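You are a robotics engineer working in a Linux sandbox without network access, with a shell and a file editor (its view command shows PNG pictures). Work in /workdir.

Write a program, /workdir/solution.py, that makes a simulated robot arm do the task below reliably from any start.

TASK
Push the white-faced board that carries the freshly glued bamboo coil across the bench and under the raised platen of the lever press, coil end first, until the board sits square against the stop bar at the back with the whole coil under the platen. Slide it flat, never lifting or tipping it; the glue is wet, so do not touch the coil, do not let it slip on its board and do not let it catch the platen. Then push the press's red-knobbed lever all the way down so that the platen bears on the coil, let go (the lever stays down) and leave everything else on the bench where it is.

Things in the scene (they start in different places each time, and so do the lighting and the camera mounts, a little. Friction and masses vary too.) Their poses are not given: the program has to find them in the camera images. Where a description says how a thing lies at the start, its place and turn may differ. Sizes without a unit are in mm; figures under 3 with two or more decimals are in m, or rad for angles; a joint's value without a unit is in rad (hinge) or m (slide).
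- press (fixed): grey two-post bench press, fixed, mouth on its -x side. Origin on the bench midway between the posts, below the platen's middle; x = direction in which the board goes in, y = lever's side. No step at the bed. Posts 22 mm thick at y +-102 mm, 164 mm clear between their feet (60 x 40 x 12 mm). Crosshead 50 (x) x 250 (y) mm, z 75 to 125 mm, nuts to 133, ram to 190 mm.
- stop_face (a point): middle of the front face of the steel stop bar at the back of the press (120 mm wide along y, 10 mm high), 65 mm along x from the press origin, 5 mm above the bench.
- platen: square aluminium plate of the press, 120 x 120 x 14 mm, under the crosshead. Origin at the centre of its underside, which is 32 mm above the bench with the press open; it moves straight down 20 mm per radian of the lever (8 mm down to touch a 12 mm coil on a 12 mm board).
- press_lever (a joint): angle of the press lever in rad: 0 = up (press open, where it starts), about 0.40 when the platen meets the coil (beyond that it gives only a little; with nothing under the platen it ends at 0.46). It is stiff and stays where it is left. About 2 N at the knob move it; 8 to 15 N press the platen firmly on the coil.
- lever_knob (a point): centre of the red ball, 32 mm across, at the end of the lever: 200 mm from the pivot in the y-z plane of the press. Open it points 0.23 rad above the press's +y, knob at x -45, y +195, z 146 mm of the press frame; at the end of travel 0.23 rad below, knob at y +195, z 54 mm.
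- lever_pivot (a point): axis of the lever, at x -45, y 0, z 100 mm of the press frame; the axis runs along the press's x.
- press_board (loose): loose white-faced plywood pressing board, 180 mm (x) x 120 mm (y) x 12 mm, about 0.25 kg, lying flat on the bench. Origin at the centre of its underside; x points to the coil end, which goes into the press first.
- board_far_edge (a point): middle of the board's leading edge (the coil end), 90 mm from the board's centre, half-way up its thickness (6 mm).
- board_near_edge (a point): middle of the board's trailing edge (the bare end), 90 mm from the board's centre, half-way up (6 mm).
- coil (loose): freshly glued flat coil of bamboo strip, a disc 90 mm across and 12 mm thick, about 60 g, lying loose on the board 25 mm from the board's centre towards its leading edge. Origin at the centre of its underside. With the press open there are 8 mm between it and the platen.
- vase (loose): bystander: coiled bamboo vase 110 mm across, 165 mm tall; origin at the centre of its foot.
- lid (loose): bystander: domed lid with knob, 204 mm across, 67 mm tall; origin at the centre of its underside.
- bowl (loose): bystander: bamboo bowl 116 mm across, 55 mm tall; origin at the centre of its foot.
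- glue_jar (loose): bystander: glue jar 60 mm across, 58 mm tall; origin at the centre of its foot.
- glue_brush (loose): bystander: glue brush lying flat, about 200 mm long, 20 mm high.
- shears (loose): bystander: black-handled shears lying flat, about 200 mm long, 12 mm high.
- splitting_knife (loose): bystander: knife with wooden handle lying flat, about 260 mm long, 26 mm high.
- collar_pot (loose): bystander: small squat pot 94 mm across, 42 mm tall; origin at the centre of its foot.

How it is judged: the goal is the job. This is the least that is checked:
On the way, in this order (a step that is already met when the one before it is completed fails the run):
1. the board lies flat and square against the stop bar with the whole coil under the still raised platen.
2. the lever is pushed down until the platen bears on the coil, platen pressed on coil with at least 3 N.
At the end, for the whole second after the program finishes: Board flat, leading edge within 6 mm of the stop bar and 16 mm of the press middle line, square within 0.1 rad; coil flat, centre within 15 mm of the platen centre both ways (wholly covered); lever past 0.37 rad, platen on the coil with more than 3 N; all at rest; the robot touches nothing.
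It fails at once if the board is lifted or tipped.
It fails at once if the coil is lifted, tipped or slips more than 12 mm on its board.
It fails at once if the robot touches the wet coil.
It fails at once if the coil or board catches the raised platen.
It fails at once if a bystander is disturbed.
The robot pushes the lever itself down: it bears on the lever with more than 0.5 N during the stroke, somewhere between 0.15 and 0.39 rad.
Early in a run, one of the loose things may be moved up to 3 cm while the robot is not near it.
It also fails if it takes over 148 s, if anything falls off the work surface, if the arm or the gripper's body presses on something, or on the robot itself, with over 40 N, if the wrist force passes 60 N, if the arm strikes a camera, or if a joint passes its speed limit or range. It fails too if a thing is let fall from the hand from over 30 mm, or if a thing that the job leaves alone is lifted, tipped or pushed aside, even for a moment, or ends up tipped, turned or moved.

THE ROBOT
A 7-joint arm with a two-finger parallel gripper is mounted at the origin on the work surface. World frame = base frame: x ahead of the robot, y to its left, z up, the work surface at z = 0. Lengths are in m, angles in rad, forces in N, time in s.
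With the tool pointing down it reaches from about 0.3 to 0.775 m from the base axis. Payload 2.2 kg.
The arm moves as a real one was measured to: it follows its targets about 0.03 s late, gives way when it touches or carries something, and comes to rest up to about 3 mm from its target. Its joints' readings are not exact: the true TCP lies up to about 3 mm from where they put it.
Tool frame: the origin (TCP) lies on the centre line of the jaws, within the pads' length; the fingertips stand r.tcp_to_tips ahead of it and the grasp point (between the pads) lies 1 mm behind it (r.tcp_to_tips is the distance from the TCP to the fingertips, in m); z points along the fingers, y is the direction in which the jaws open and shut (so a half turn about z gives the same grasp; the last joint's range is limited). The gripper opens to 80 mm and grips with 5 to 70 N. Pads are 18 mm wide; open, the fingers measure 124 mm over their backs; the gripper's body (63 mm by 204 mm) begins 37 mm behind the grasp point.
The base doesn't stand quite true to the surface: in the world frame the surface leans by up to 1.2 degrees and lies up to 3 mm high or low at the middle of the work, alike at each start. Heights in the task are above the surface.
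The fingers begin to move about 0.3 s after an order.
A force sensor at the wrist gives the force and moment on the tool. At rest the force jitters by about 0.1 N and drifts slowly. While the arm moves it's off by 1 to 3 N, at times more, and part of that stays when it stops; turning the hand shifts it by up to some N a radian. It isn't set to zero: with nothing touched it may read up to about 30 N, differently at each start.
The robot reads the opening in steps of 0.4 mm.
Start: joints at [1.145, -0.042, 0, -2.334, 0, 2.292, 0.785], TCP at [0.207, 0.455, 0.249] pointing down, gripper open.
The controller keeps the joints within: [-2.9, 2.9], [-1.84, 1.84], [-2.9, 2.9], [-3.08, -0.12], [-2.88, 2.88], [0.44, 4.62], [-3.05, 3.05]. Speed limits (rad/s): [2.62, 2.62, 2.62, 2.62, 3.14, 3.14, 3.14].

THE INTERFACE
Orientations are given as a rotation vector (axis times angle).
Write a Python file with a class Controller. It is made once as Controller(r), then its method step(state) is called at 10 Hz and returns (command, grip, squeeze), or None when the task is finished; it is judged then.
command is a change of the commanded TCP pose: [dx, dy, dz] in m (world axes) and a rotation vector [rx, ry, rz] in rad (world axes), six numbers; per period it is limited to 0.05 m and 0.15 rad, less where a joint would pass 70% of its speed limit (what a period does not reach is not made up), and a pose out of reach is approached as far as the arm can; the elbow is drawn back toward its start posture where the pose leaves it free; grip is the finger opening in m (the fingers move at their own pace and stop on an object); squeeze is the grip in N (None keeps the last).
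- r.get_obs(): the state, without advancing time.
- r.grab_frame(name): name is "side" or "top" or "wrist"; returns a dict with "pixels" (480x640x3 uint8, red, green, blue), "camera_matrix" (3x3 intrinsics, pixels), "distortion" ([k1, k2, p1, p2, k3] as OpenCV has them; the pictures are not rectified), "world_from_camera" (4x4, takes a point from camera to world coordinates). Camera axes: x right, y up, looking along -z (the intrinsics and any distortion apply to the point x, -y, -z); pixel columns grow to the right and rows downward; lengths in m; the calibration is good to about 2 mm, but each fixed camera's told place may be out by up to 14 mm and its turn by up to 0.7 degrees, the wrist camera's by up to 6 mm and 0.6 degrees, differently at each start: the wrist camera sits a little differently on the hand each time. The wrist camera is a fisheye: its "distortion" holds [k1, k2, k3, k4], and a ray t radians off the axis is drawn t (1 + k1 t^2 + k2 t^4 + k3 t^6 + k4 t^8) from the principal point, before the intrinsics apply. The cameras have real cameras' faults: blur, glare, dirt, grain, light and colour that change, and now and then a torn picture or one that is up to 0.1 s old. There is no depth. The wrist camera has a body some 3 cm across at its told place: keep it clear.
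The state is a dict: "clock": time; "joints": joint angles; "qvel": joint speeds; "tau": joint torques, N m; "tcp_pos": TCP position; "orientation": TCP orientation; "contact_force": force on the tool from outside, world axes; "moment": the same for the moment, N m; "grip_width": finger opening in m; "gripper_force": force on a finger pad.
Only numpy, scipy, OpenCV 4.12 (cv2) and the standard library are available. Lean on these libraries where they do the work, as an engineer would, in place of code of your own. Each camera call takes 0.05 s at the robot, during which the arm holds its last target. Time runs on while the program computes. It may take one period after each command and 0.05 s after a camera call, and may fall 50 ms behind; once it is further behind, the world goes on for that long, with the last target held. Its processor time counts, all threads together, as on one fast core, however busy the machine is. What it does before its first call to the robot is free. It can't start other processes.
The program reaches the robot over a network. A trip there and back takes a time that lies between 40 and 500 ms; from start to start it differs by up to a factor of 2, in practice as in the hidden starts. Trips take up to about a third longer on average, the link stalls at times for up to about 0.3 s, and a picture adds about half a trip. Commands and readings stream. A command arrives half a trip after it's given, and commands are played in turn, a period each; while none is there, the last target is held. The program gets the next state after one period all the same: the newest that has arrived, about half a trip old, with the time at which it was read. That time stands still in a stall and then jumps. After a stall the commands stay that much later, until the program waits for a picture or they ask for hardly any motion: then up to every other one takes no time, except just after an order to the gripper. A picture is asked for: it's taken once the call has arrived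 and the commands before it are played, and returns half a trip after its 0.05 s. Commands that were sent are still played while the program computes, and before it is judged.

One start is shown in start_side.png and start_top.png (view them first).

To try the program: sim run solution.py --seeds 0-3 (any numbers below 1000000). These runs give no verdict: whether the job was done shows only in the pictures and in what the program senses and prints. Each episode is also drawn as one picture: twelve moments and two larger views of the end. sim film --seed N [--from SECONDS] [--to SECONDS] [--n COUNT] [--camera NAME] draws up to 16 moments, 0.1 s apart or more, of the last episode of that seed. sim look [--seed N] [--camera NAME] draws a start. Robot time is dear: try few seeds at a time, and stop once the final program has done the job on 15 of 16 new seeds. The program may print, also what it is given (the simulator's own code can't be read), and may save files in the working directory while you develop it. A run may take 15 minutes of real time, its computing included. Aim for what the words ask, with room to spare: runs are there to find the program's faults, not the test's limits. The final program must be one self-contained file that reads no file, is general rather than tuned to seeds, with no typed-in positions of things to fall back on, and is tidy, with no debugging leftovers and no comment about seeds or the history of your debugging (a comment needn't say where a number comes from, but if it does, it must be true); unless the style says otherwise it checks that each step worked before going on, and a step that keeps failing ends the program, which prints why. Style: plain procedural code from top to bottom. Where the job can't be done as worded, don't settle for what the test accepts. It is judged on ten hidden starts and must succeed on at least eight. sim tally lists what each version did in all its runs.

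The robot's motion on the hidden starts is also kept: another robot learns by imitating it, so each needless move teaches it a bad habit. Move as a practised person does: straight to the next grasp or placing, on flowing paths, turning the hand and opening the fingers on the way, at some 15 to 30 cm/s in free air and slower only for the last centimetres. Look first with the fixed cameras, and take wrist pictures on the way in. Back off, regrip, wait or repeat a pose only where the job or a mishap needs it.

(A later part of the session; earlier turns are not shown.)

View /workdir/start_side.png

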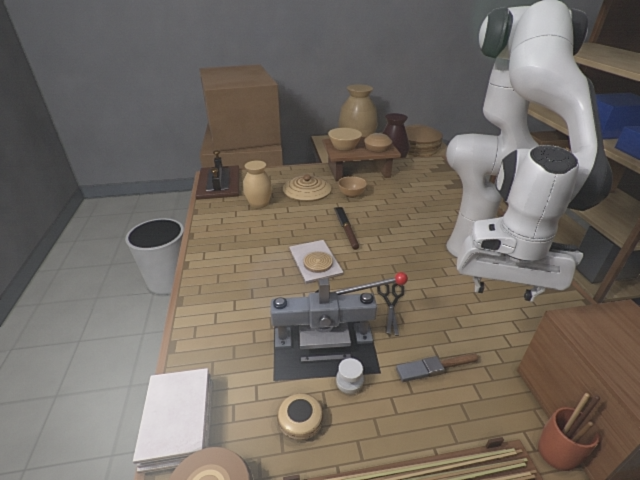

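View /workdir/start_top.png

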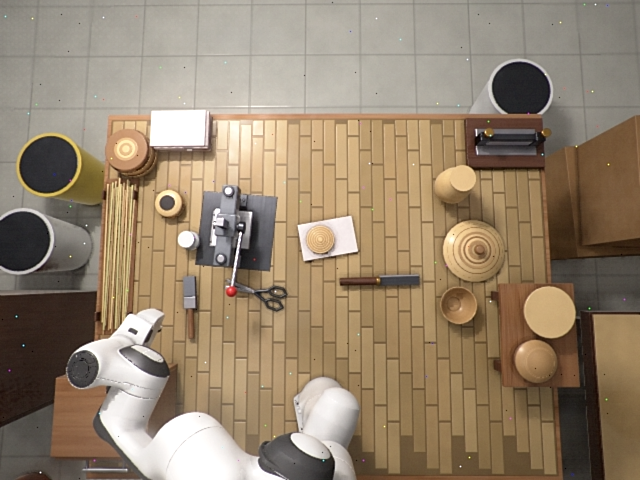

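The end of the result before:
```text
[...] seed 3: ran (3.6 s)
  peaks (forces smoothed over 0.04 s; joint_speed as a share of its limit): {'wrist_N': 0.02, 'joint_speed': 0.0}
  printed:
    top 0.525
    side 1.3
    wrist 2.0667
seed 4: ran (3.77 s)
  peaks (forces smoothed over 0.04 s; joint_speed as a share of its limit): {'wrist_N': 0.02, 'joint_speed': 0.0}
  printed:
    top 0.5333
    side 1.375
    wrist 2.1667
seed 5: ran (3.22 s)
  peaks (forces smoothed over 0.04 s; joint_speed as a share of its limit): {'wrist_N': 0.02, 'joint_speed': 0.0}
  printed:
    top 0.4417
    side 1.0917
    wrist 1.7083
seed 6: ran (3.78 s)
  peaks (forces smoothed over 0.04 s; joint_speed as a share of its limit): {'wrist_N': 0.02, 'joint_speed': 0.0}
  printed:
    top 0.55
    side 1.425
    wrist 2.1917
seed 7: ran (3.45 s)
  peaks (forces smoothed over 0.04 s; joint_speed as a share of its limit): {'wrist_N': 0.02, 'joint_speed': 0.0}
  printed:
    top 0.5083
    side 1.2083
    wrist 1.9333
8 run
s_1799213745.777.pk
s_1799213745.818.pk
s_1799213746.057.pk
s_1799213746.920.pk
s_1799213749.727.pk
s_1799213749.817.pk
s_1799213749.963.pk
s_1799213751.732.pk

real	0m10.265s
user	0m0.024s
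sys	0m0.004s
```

```bash
cd /workdir; cat > v0.py <<'E'
import pickle,glob,cv2,numpy as np
F=sorted(glob.glob('data/s_*.pk')); rows=[[],[]]
for f in F[:4]:
    D=pickle.load(open(f,'rb'))
    rows[0].append(cv2.resize(D['top']['pixels'][150:320,180:410,::-1],None,fx=4,fy=4,interpolation=cv2.INTER_CUBIC))
    rows[1].append(cv2.resize(D['side']['pixels'][235:405,220:450,::-1],None,fx=4,fy=4,interpolation=cv2.INTER_CUBIC))
cv2.imwrite('m.png',np.vstack([np.hstack(r[:2]) for r in rows]))
cv2.imwrite('m2.png',np.vstack([np.hstack(r[2:]) for r in rows]))
E
python3 v0.py
```

View /workdir/m.png

View /workdir/m2.png

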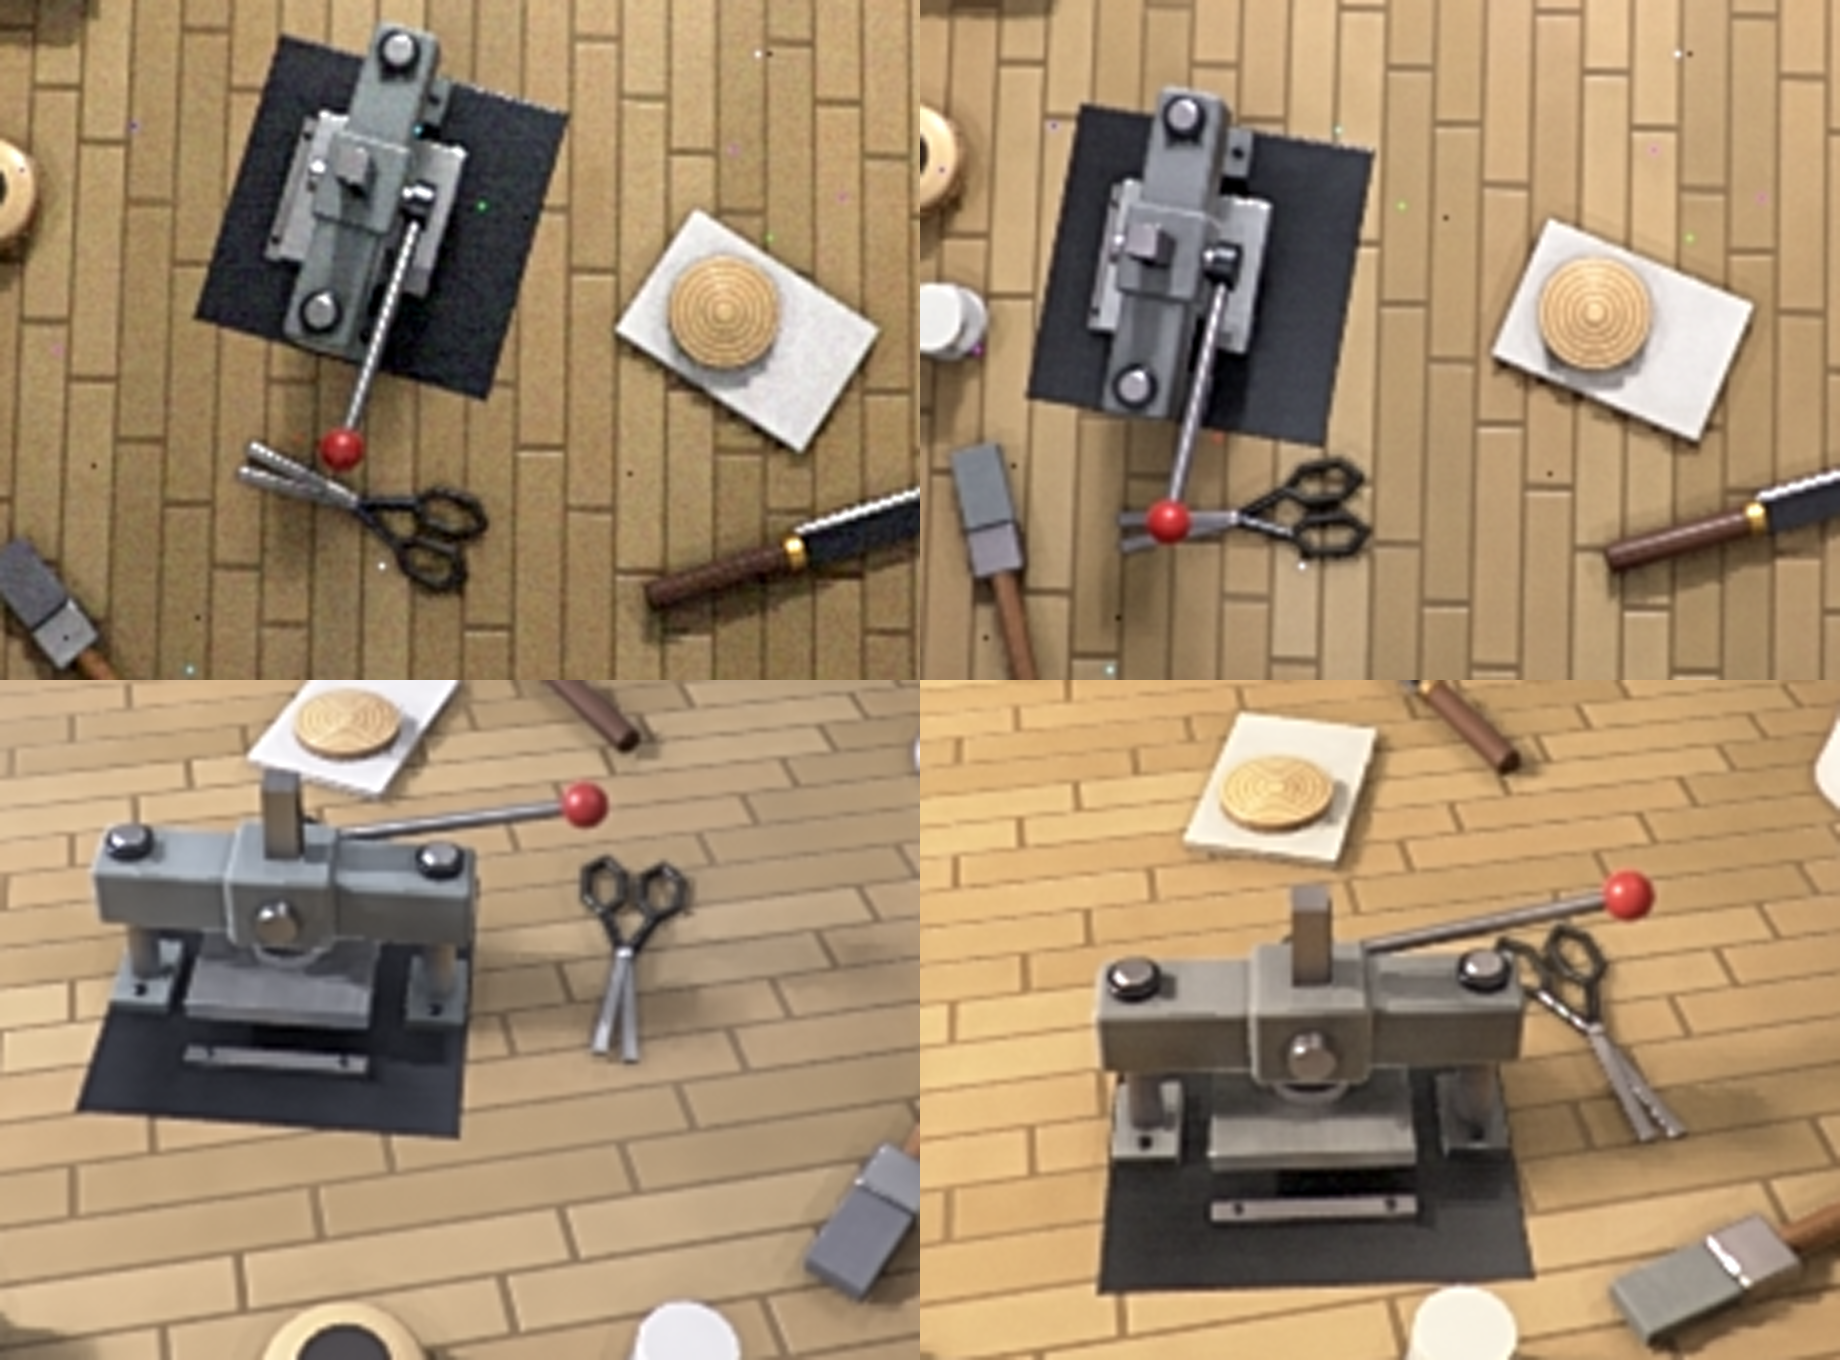

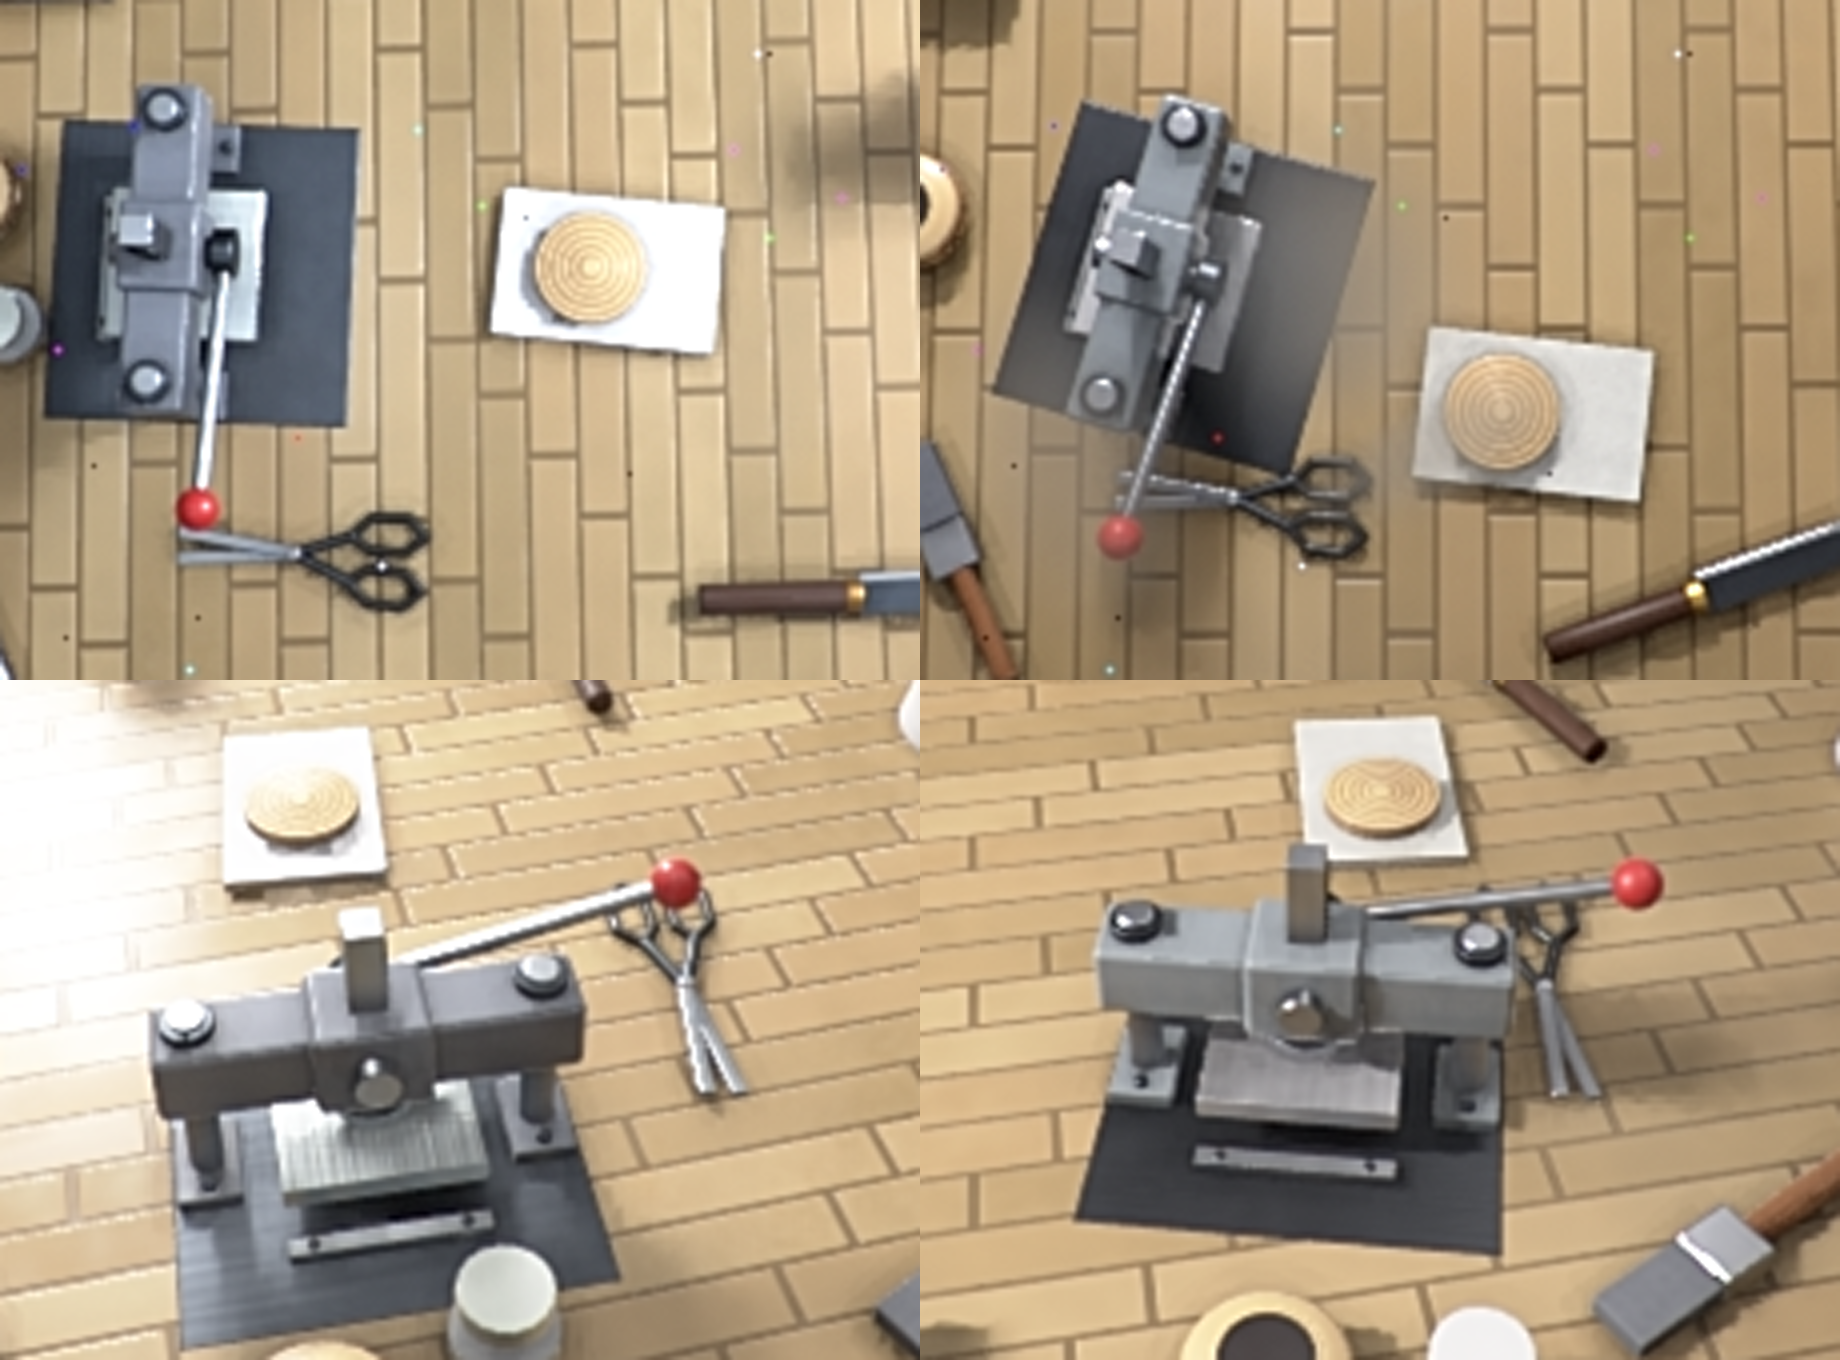

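```bash
cd /workdir; cat > vis.py <<'E'
import numpy as np, cv2
from scipy.spatial.transform import Rotation
def rot2(a): return np.array([[np.cos(a),-np.sin(a)],[np.sin(a),np.cos(a)]])
def project(fr,P,fish=False,T=None):
    T=fr['world_from_camera'] if T is None else T
    c=(P-T[:3,3])@T[:3,:3]*[1,-1,-1]
    k=fr['distortion']
    if len(k)==4:
        rho=np.hypot(c[:,0],c[:,1]); t=np.arctan2(rho,c[:,2])
        xy=c[:,:2]*(t*(1+k[0]*t**2+k[1]*t**4+k[2]*t**6+k[3]*t**8)/np.maximum(rho,1e-9))[:,None]
    else:
        xy=c[:,:2]/c[:,2:]; r2=(xy**2).sum(1)[:,None]
        xy=xy*(1+k[0]*r2+k[1]*r2**2+k[4]*r2**3)
    K=fr['camera_matrix']
    return xy*[K[0,0],K[1,1]]+K[:2,2]
CELL=0.004
X0,Y0,NX,NY=0.2,-0.45,175,250
def ortho(fr,z):
    g=np.stack(np.meshgrid(X0+CELL*np.arange(NX),Y0+CELL*np.arange(NY)),-1).reshape(-1,2)
    uv=project(fr,np.c_[g,np.full(len(g),z)]).reshape(NY,NX,2).astype(np.float32)
    return cv2.remap(cv2.medianBlur(fr['pixels'],3),uv,None,cv2.INTER_LINEAR).astype(np.float32)
def search(img,tmpl,half):
    n=int(half/CELL); a=CELL*np.arange(-n,n+1); g=np.stack(np.meshgrid(a,a),-1)
    best=(-9,)
    for yaw in np.arange(0,2*np.pi,np.radians(4)):
        l=g@rot2(yaw); t=tmpl(l[...,0],l[...,1]).astype(np.float32)
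        s=cv2.filter2D(img,-1,t)
        _,v,_,(i,j)=cv2.minMaxLoc(s)
        if v>best[0]: best=(v,X0+CELL*i,Y0+CELL*j,yaw)
    return best
def bal(*m):
    return sum(w*x/x.sum() for w,x in m)
def board_t(x,y):
    b=(abs(x)<.09)&(abs(y)<.06); c=np.hypot(x-.025,y)<.045; o=(abs(x)<.106)&(abs(y)<.076)&~b
    return bal((-1,b&~c),(.4,c),(.6,o))
def press_t(x,y):
    b=(abs(x+.015)<.122)&(abs(y)<.122); o=(abs(x+.015)<.14)&(abs(y)<.14)&~b
    return bal((-1,b&((abs(x+.015)>.10)|(abs(y)>.10))),(1,o))
if __name__=='__main__':
  import glob,pickle,time
  out=[]
  for f in sorted(glob.glob('data/s_*.pk')):
    D=pickle.load(open(f,'rb')); t=time.time()
    o=ortho(D['top'],0.012); w=(o[...,0]-o[...,2])/(o[...,0]+o[...,2]+20)
    b=search(w,board_t,.135); p=search(w,press_t,.21)
    yaw=(p[3]-np.pi/4)%(np.pi/2)+np.pi/4
    print(np.round(b,3),np.round(p,3),round(np.degrees(yaw)),round(np.degrees(b[3])),time.time()-t)
    out.append(np.vstack([o[...,::-1],np.repeat(np.clip(w*500+60,0,255)[...,None],3,2)]))
  cv2.imwrite('m.png',np.hstack(out[:10]))
E
python3 vis.py
```

View /workdir/m.png

```text
[ 0.196  0.536 -0.146  0.977] [0.236 0.612 0.158 2.862] 74 56 0.37277889251708984
[ 0.177  0.508 -0.086  1.187] [0.198 0.56  0.254 6.144] 82 68 0.37719154357910156
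[ 0.131  0.564 -0.014  1.466] [0.204 0.584 0.318 6.213] 86 84 0.36589980125427246
[ 0.143  0.46  -0.034  1.466] [0.132 0.552 0.246 2.862] 74 84 0.3606584072113037
[ 0.116  0.54  -0.026  1.047] [0.199 0.584 0.318 2.932] 78 60 0.3578929901123047
[ 0.186  0.54  -0.086  1.047] [0.199 0.624 0.206 6.004] 74 60 0.36116504669189453
[ 0.194  0.572 -0.042  1.257] [0.196 0.628 0.25  1.396] 80 72 0.3618142604827881
[ 0.191  0.536 -0.098  1.606] [0.204 0.644 0.218 6.074] 78 92 0.3651888370513916
[ WARN:0@3.098] global loadsave.cpp:1063 imwrite_ Unsupported depth image for selected encoder is fallbacked to CV_8U.
```

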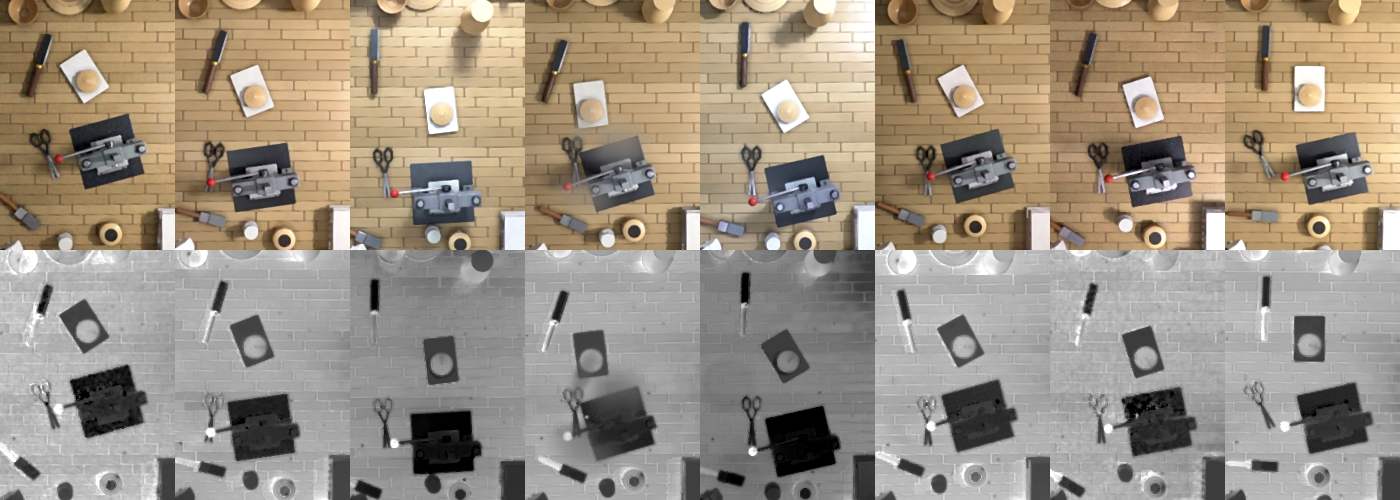

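```bash
cd /workdir; cat > probe1_body.py <<'E'
import pickle,time
def down(yaw): return Rotation.from_euler('xz',[np.pi,yaw])
class Controller:
    def __init__(s,r): s.r=r; s.g=None; s.log=[]; s.D={}
    def step(s,st):
        s.st=st
        if s.g is None:
            s.p=np.array(st['tcp_pos']); s.R=Rotation.from_rotvec(st['orientation']); s.g=s.job(); s.grip=.07
        c=next(s.g,None)
        s.log.append((st,s.p.copy(),s.R.as_rotvec(),s.tag))
        if c is None:
            s.D['log']=s.log; pickle.dump(s.D,open(f'/workdir/data/p_{time.time():.3f}.pk','wb'))
        return c
    def to(s,p,R):
        c=np.r_[p-s.p,(R*s.R.inv()).as_rotvec()]; s.p=np.array(p); s.R=R
        return c,s.grip,20
    def move(s,p,R,v=.25):
        p0,R0=s.p,s.R; rv=(R*R0.inv()).as_rotvec()
        n=int(max(np.linalg.norm(p-p0)/v*1.5,np.linalg.norm(rv)*1.5,.5)*10)+1
        for i in range(1,n+1):
            u=i/n; u=u*u*(3-2*u)
            yield s.to(p0+(p-p0)*u,Rotation.from_rotvec(rv*u)*R0)
    def hold(s,n):
        for i in range(n): yield s.to(s.p,s.R)
    def touch(s,tag):
        s.tag=tag
        yield from s.hold(6)
        f0=s.st['contact_force'][2]
        while s.st['contact_force'][2]-f0<4 and s.p[2]>-.02: yield s.to(s.p-[0,0,.0007],s.R)
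        yield from s.hold(6)
        print(tag,s.st['tcp_pos'].round(4),s.p.round(4),(s.st['contact_force'][2]-f0).round(1),s.st['joints'].round(2))
        s.tag=''
    def job(s):
        r=s.r; D=s.D; s.tag=''
        D['top']=r.grab_frame('top'); D['side']=r.grab_frame('side')
        o=ortho(D['top'],0.012); w=(o[...,0]-o[...,2])/(o[...,0]+o[...,2]+20)
        b=search(w,board_t,.135); p=search(w,press_t,.21)
        yaw=(p[3]-np.pi/4)%(np.pi/2)+np.pi/4
        P=np.array(p[1:3])+rot2(p[3])@[-.015,0]+rot2(yaw)@[.015,0]; B=np.array(b[1:3]); by=b[3]
        D['P']=np.r_[P,yaw]; D['B']=np.r_[B,by]
        yield from s.move(np.r_[P+rot2(yaw)@[-.20,.10],.23],down(yaw-np.pi/2))
        yield from s.hold(2)
        D['A']=r.grab_frame('wrist'); D['stA']=r.get_obs()
        yield from s.move(np.r_[B+rot2(by)@[-.16,0],.08],down(by-np.pi))
        yield from s.move(np.r_[B+rot2(by)@[-.14,0],.05],down(by-np.pi))
        yield from s.hold(2)
        D['L']=r.grab_frame('wrist'); D['stL']=r.get_obs(); D['top2']=r.grab_frame('top')
        yield from s.move(np.r_[B+rot2(by)@[-.14,0],.024],down(by-np.pi))
        yield from s.touch('t1')
        D['L2']=r.grab_frame('wrist'); D['stL2']=r.get_obs()
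        yield from s.move(s.p+[0,0,.09],s.R)
        yield from s.move(np.r_[P+rot2(yaw)@[-.14,0],.09],down(yaw-np.pi))
        yield from s.move(np.r_[P+rot2(yaw)@[-.14,0],.024],s.R)
        yield from s.touch('t2')
        yield from s.move(s.p+[0,0,.06],s.R)
        s.tag='j7'
        yield from s.move(s.p,down(yaw-np.pi-.35)); yield from s.hold(8)
        print('j7',s.st['joints'].round(2),(Rotation.from_rotvec(s.st['orientation'])*s.R.inv()).as_rotvec().round(3),(s.st['tcp_pos']-s.p).round(4))
        yield from s.move(s.p,down(yaw-np.pi)); s.tag=''
        s.grip=0.012
        yield from s.move(np.r_[P+rot2(yaw)@[-.17,.06],.22],down(yaw-np.pi+.5))
        yield from s.move(np.r_[P+rot2(yaw)@[-.045,.195],.21],down(yaw-np.pi/2))
        yield from s.hold(2)
        D['K']=r.grab_frame('wrist'); D['stK']=r.get_obs()
        yield from s.hold(1)
E
(sed '/^if __name__/,$d' vis.py; cat probe1_body.py) > probe1.py; sim run probe1.py --seeds 2-5
```

```text
seed 2: ran (30.65 s, 0.37 s of it while the program computed)
  peaks (forces smoothed over 0.04 s; joint_speed as a share of its limit): {'wrist_N': 13.55, 'joint_speed': 0.25}
  printed:
    t1 [ 0.4574 -0.2609  0.0135] [ 0.4577 -0.2621  0.0093] 10.0 [-0.47  0.55 -0.04 -2.26  0.06  2.8   2.39]
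    t2 [0.5915 0.0344 0.0087] [0.592  0.0337 0.003 ] 12.3 [ 0.04  0.67  0.02 -2.01 -0.02  2.68  2.71]
    j7 [ 0.13  0.55 -0.07 -2.05  0.07  2.6   3.  ] [-0.001 -0.002 -0.001] [0.0005 0.0007 0.0007]
seed 3: ran (31.3 s, 0.37 s of it while the program computed)
  peaks (forces smoothed over 0.04 s; joint_speed as a share of its limit): {'wrist_N': 16.17, 'joint_speed': 0.26}
  printed:
    t1 [ 0.4551 -0.2147  0.0131] [ 0.4556 -0.2158  0.0079] 12.2 [-0.39  0.51 -0.04 -2.34  0.06  2.85  2.26]
    t2 [0.5274 0.1328 0.0084] [0.5277 0.1323 0.003 ] 12.4 [ 0.23  0.59  0.02 -2.19 -0.03  2.78  2.77]
    j7 [ 0.36  0.45 -0.1  -2.23  0.1   2.68  3.03] [-0.001 -0.002 -0.003] [0.0004 0.0007 0.0007]
seed 4: ran (32.16 s, 0.37 s of it while the program computed)
  peaks (forces smoothed over 0.04 s; joint_speed as a share of its limit): {'wrist_N': 16.85, 'joint_speed': 0.3}
  printed:
    t1 [ 0.4696 -0.2062  0.0127] [ 0.47   -0.2072  0.0072] 12.9 [-0.37  0.53 -0.04 -2.31  0.06  2.83  2.42]
    t2 [0.5747 0.0905 0.0082] [0.5751 0.09   0.0023] 14.1 [ 0.14  0.65  0.02 -2.05 -0.02  2.71  2.81]
    j7 [ 0.33  0.53 -0.16 -2.09  0.16  2.61  3.04] [-0.001 -0.003 -0.003] [0.0001 0.0014 0.0005]
seed 5: ran (30.52 s, 0.37 s of it while the program computed)
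  peaks (forces smoothed over 0.04 s; joint_speed as a share of its limit): {'wrist_N': 15.36, 'joint_speed': 0.43}
  printed:
    t1 [ 0.4696 -0.1463  0.0121] [ 0.47   -0.1472  0.0072] 11.4 [-0.25  0.5  -0.04 -2.38  0.06  2.87  2.53]
    t2 [0.5723 0.193  0.0072] [0.5727 0.1926 0.0016] 11.3 [ 0.31  0.7   0.01 -1.96 -0.02  2.66  2.91]
    j7 [ 0.62  0.6  -0.3  -1.99  0.3   2.56  3.04] [-0.001 -0.002 -0.002] [ 0.0007 -0.0004  0.0003]
seed 2 drawn, picture: /workdir/pics/film_12_2.png
seed 3 drawn, picture: /workdir/pics/film_12_3.png
seed 4 drawn, picture: /workdir/pics/film_12_4.png
seed 5 drawn, picture: /workdir/pics/film_12_5.png
4 run
```

```bash
cd /workdir; cat > v1.py <<'E'
import pickle,glob,cv2,numpy as np
np.set_printoptions(precision=4,suppress=True,linewidth=150)
F=sorted(glob.glob('data/p_*.pk')); rows=[]
for f in F:
    D=pickle.load(open(f,'rb'))
    rows.append(np.hstack([D[k]['pixels'][...,::-1] for k in('A','L','K')]))
    for tag in('t1','t2'):
        L=[l for l in D['log'] if l[3]==tag]; f0=L[5][0]['contact_force']
        z=np.array([l[0]['tcp_pos'][2] for l in L]); F_=np.array([l[0]['contact_force'][2]-f0[2] for l in L])
        m=F_>1.5; print(tag,L[-1][0]['tcp_pos'],np.polyfit(F_[m],z[m],1)*1000)
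        if f==F[0]:
            for l in L[-22:]: print(round(l[0]['clock'],2),l[0]['tcp_pos'],l[1],l[0]['contact_force']-f0)
cv2.imwrite('m.png',np.vstack(rows))
E
python3 v1.py
```

View /workdir/m.png

View /workdir/pics/film_12_2.png

```text
t1 [ 0.4574 -0.2609  0.0135] [-4.7359 48.0954]
12.22 [ 0.4578 -0.2612  0.0238] [ 0.4577 -0.2621  0.0198] [ 0.3392 -0.1461  0.311 ]
12.35 [ 0.4578 -0.2611  0.0236] [ 0.4577 -0.2621  0.0191] [ 0.5092 -0.1421  0.5109]
12.46 [ 0.4578 -0.2611  0.0235] [ 0.4577 -0.2621  0.0184] [ 0.6881 -0.1613  0.5446]
12.55 [ 0.4577 -0.2611  0.0228] [ 0.4577 -0.2621  0.0177] [ 0.2212 -0.387   0.4507]
12.65 [ 0.4575 -0.261   0.0218] [ 0.4577 -0.2621  0.017 ] [ 0.0934 -0.1528  0.5706]
12.73 [ 0.4574 -0.2609  0.0212] [ 0.4577 -0.2621  0.0163] [ 0.1691 -0.1697  0.494 ]
12.85 [ 0.4573 -0.2608  0.0205] [ 0.4577 -0.2621  0.0156] [0.0012 0.1373 0.8294]
12.95 [ 0.4573 -0.2609  0.0199] [ 0.4577 -0.2621  0.0149] [ 0.3455 -0.3888  0.651 ]
13.03 [ 0.4574 -0.2609  0.0192] [ 0.4577 -0.2621  0.0142] [ 0.3612 -0.0751  0.3718]
13.15 [ 0.4574 -0.2609  0.0184] [ 0.4577 -0.2621  0.0135] [ 0.4178 -0.0037  0.5821]
13.25 [ 0.4574 -0.2609  0.0177] [ 0.4577 -0.2621  0.0128] [-0.086   0.2423  0.9588]
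13.35 [ 0.4574 -0.2609  0.017 ] [ 0.4577 -0.2621  0.0121] [ 0.0427 -0.1414  0.2081]
13.43 [ 0.4574 -0.2609  0.0164] [ 0.4577 -0.2621  0.0114] [ 0.0195 -0.0933  0.5319]
13.53 [ 0.4574 -0.2609  0.0158] [ 0.4577 -0.2621  0.0107] [ 0.2397 -0.035   0.6587]
13.63 [ 0.4574 -0.2609  0.015 ] [ 0.4577 -0.2621  0.01  ] [ 0.4648 -0.1871  0.7485]
13.75 [ 0.4574 -0.2609  0.0142] [ 0.4577 -0.2621  0.0093] [0.1534 0.1237 0.6734]
13.84 [ 0.4574 -0.2609  0.0136] [ 0.4577 -0.2621  0.0093] [-0.5487  0.5683  5.014 ]
13.93 [ 0.4574 -0.2609  0.0136] [ 0.4577 -0.2621  0.0093] [-1.0879  0.7198  4.9816]
14.04 [ 0.4574 -0.2609  0.0136] [ 0.4577 -0.2621  0.0093] [-1.2726  1.0876  6.2274]
14.14 [ 0.4574 -0.2609  0.0135] [ 0.4577 -0.2621  0.0093] [-1.3937  1.1681  7.5774]
14.2 [ 0.4574 -0.2609  0.0135] [ 0.4577 -0.2621  0.0093] [-1.5673  0.9416  7.9346]
14.31 [ 0.4574 -0.2609  0.0135] [ 0.4577 -0.2621  0.0093] [-1.5137  1.1101  9.2394]
t2 [0.5915 0.0344 0.0087] [-5.868  65.3745]
20.32 [0.5915 0.0344 0.0188] [0.592  0.0337 0.0135] [-0.228  -0.2652  1.0877]
20.43 [0.5915 0.0343 0.0181] [0.592  0.0337 0.0128] [-0.2965 -0.2427  1.0748]
20.48 [0.5915 0.0344 0.0178] [0.592  0.0337 0.0121] [-0.134  -0.2037  1.0196]
20.61 [0.5915 0.0344 0.0168] [0.592  0.0337 0.0114] [-0.138  -0.0348  1.081 ]
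20.71 [0.5915 0.0344 0.0161] [0.592  0.0337 0.0107] [-0.03   -0.0487  0.9189]
20.81 [0.5915 0.0344 0.0154] [0.592  0.0337 0.01  ] [-0.5206 -0.1894  0.9624]
20.93 [0.5915 0.0344 0.0146] [0.592  0.0337 0.0093] [-0.2511 -0.0259  1.105 ]
21.02 [0.5915 0.0344 0.014 ] [0.592  0.0337 0.0086] [-0.1119  0.0429  1.188 ]
21.12 [0.5915 0.0344 0.0132] [0.592  0.0337 0.0079] [-0.4019 -0.3038  1.1845]
21.21 [0.5915 0.0344 0.0127] [0.592  0.0337 0.0072] [-0.4865 -0.1089  1.2943]
21.32 [0.5915 0.0344 0.0119] [0.592  0.0337 0.0065] [-0.3588 -0.1093  1.2471]
21.43 [0.5915 0.0344 0.0111] [0.592  0.0337 0.0058] [-0.3253 -0.0697  1.0968]
21.52 [0.5915 0.0344 0.0104] [0.592  0.0337 0.0051] [-0.3458 -0.1858  1.0098]
21.62 [0.5915 0.0344 0.0098] [0.592  0.0337 0.0044] [-0.3337  0.0255  1.0441]
21.73 [0.5915 0.0344 0.009 ] [0.592  0.0337 0.0037] [-0.1496 -0.1578  0.9881]
21.82 [0.5916 0.0344 0.0089] [0.592  0.0337 0.003 ] [-1.6964 -0.171   3.751 ]
21.93 [0.5916 0.0344 0.0089] [0.592  0.0337 0.003 ] [-1.7908 -0.4727  4.9042]
21.99 [0.5915 0.0344 0.0088] [0.592  0.0337 0.003 ] [-1.8152 -0.4112  5.891 ]
22.12 [0.5915 0.0344 0.0088] [0.592  0.0337 0.003 ] [-2.1637 -0.3089  7.9055]
22.22 [0.5915 0.0344 0.0088] [0.592  0.0337 0.003 ] [-2.2765 -0.3583  9.239 ]
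22.32 [0.5915 0.0344 0.0087] [0.592  0.0337 0.003 ] [-3.1047 -0.6601 11.3183]
22.41 [0.5915 0.0344 0.0087] [0.592  0.0337 0.003 ] [-3.4929 -0.8359 12.4679]
t1 [ 0.4696 -0.2062  0.0127] [-2.8793 38.5498]
t2 [0.5747 0.0905 0.0083] [-2.4027 33.9777]
t1 [ 0.4551 -0.2147  0.0131] [-0.0203 13.3129]
t2 [0.5274 0.1328 0.0085] [-6.3795 66.2963]
t1 [ 0.4696 -0.1463  0.0121] [-0.0207 12.3011]
t2 [0.5723 0.193  0.0072] [-5.3878 57.5691]
```

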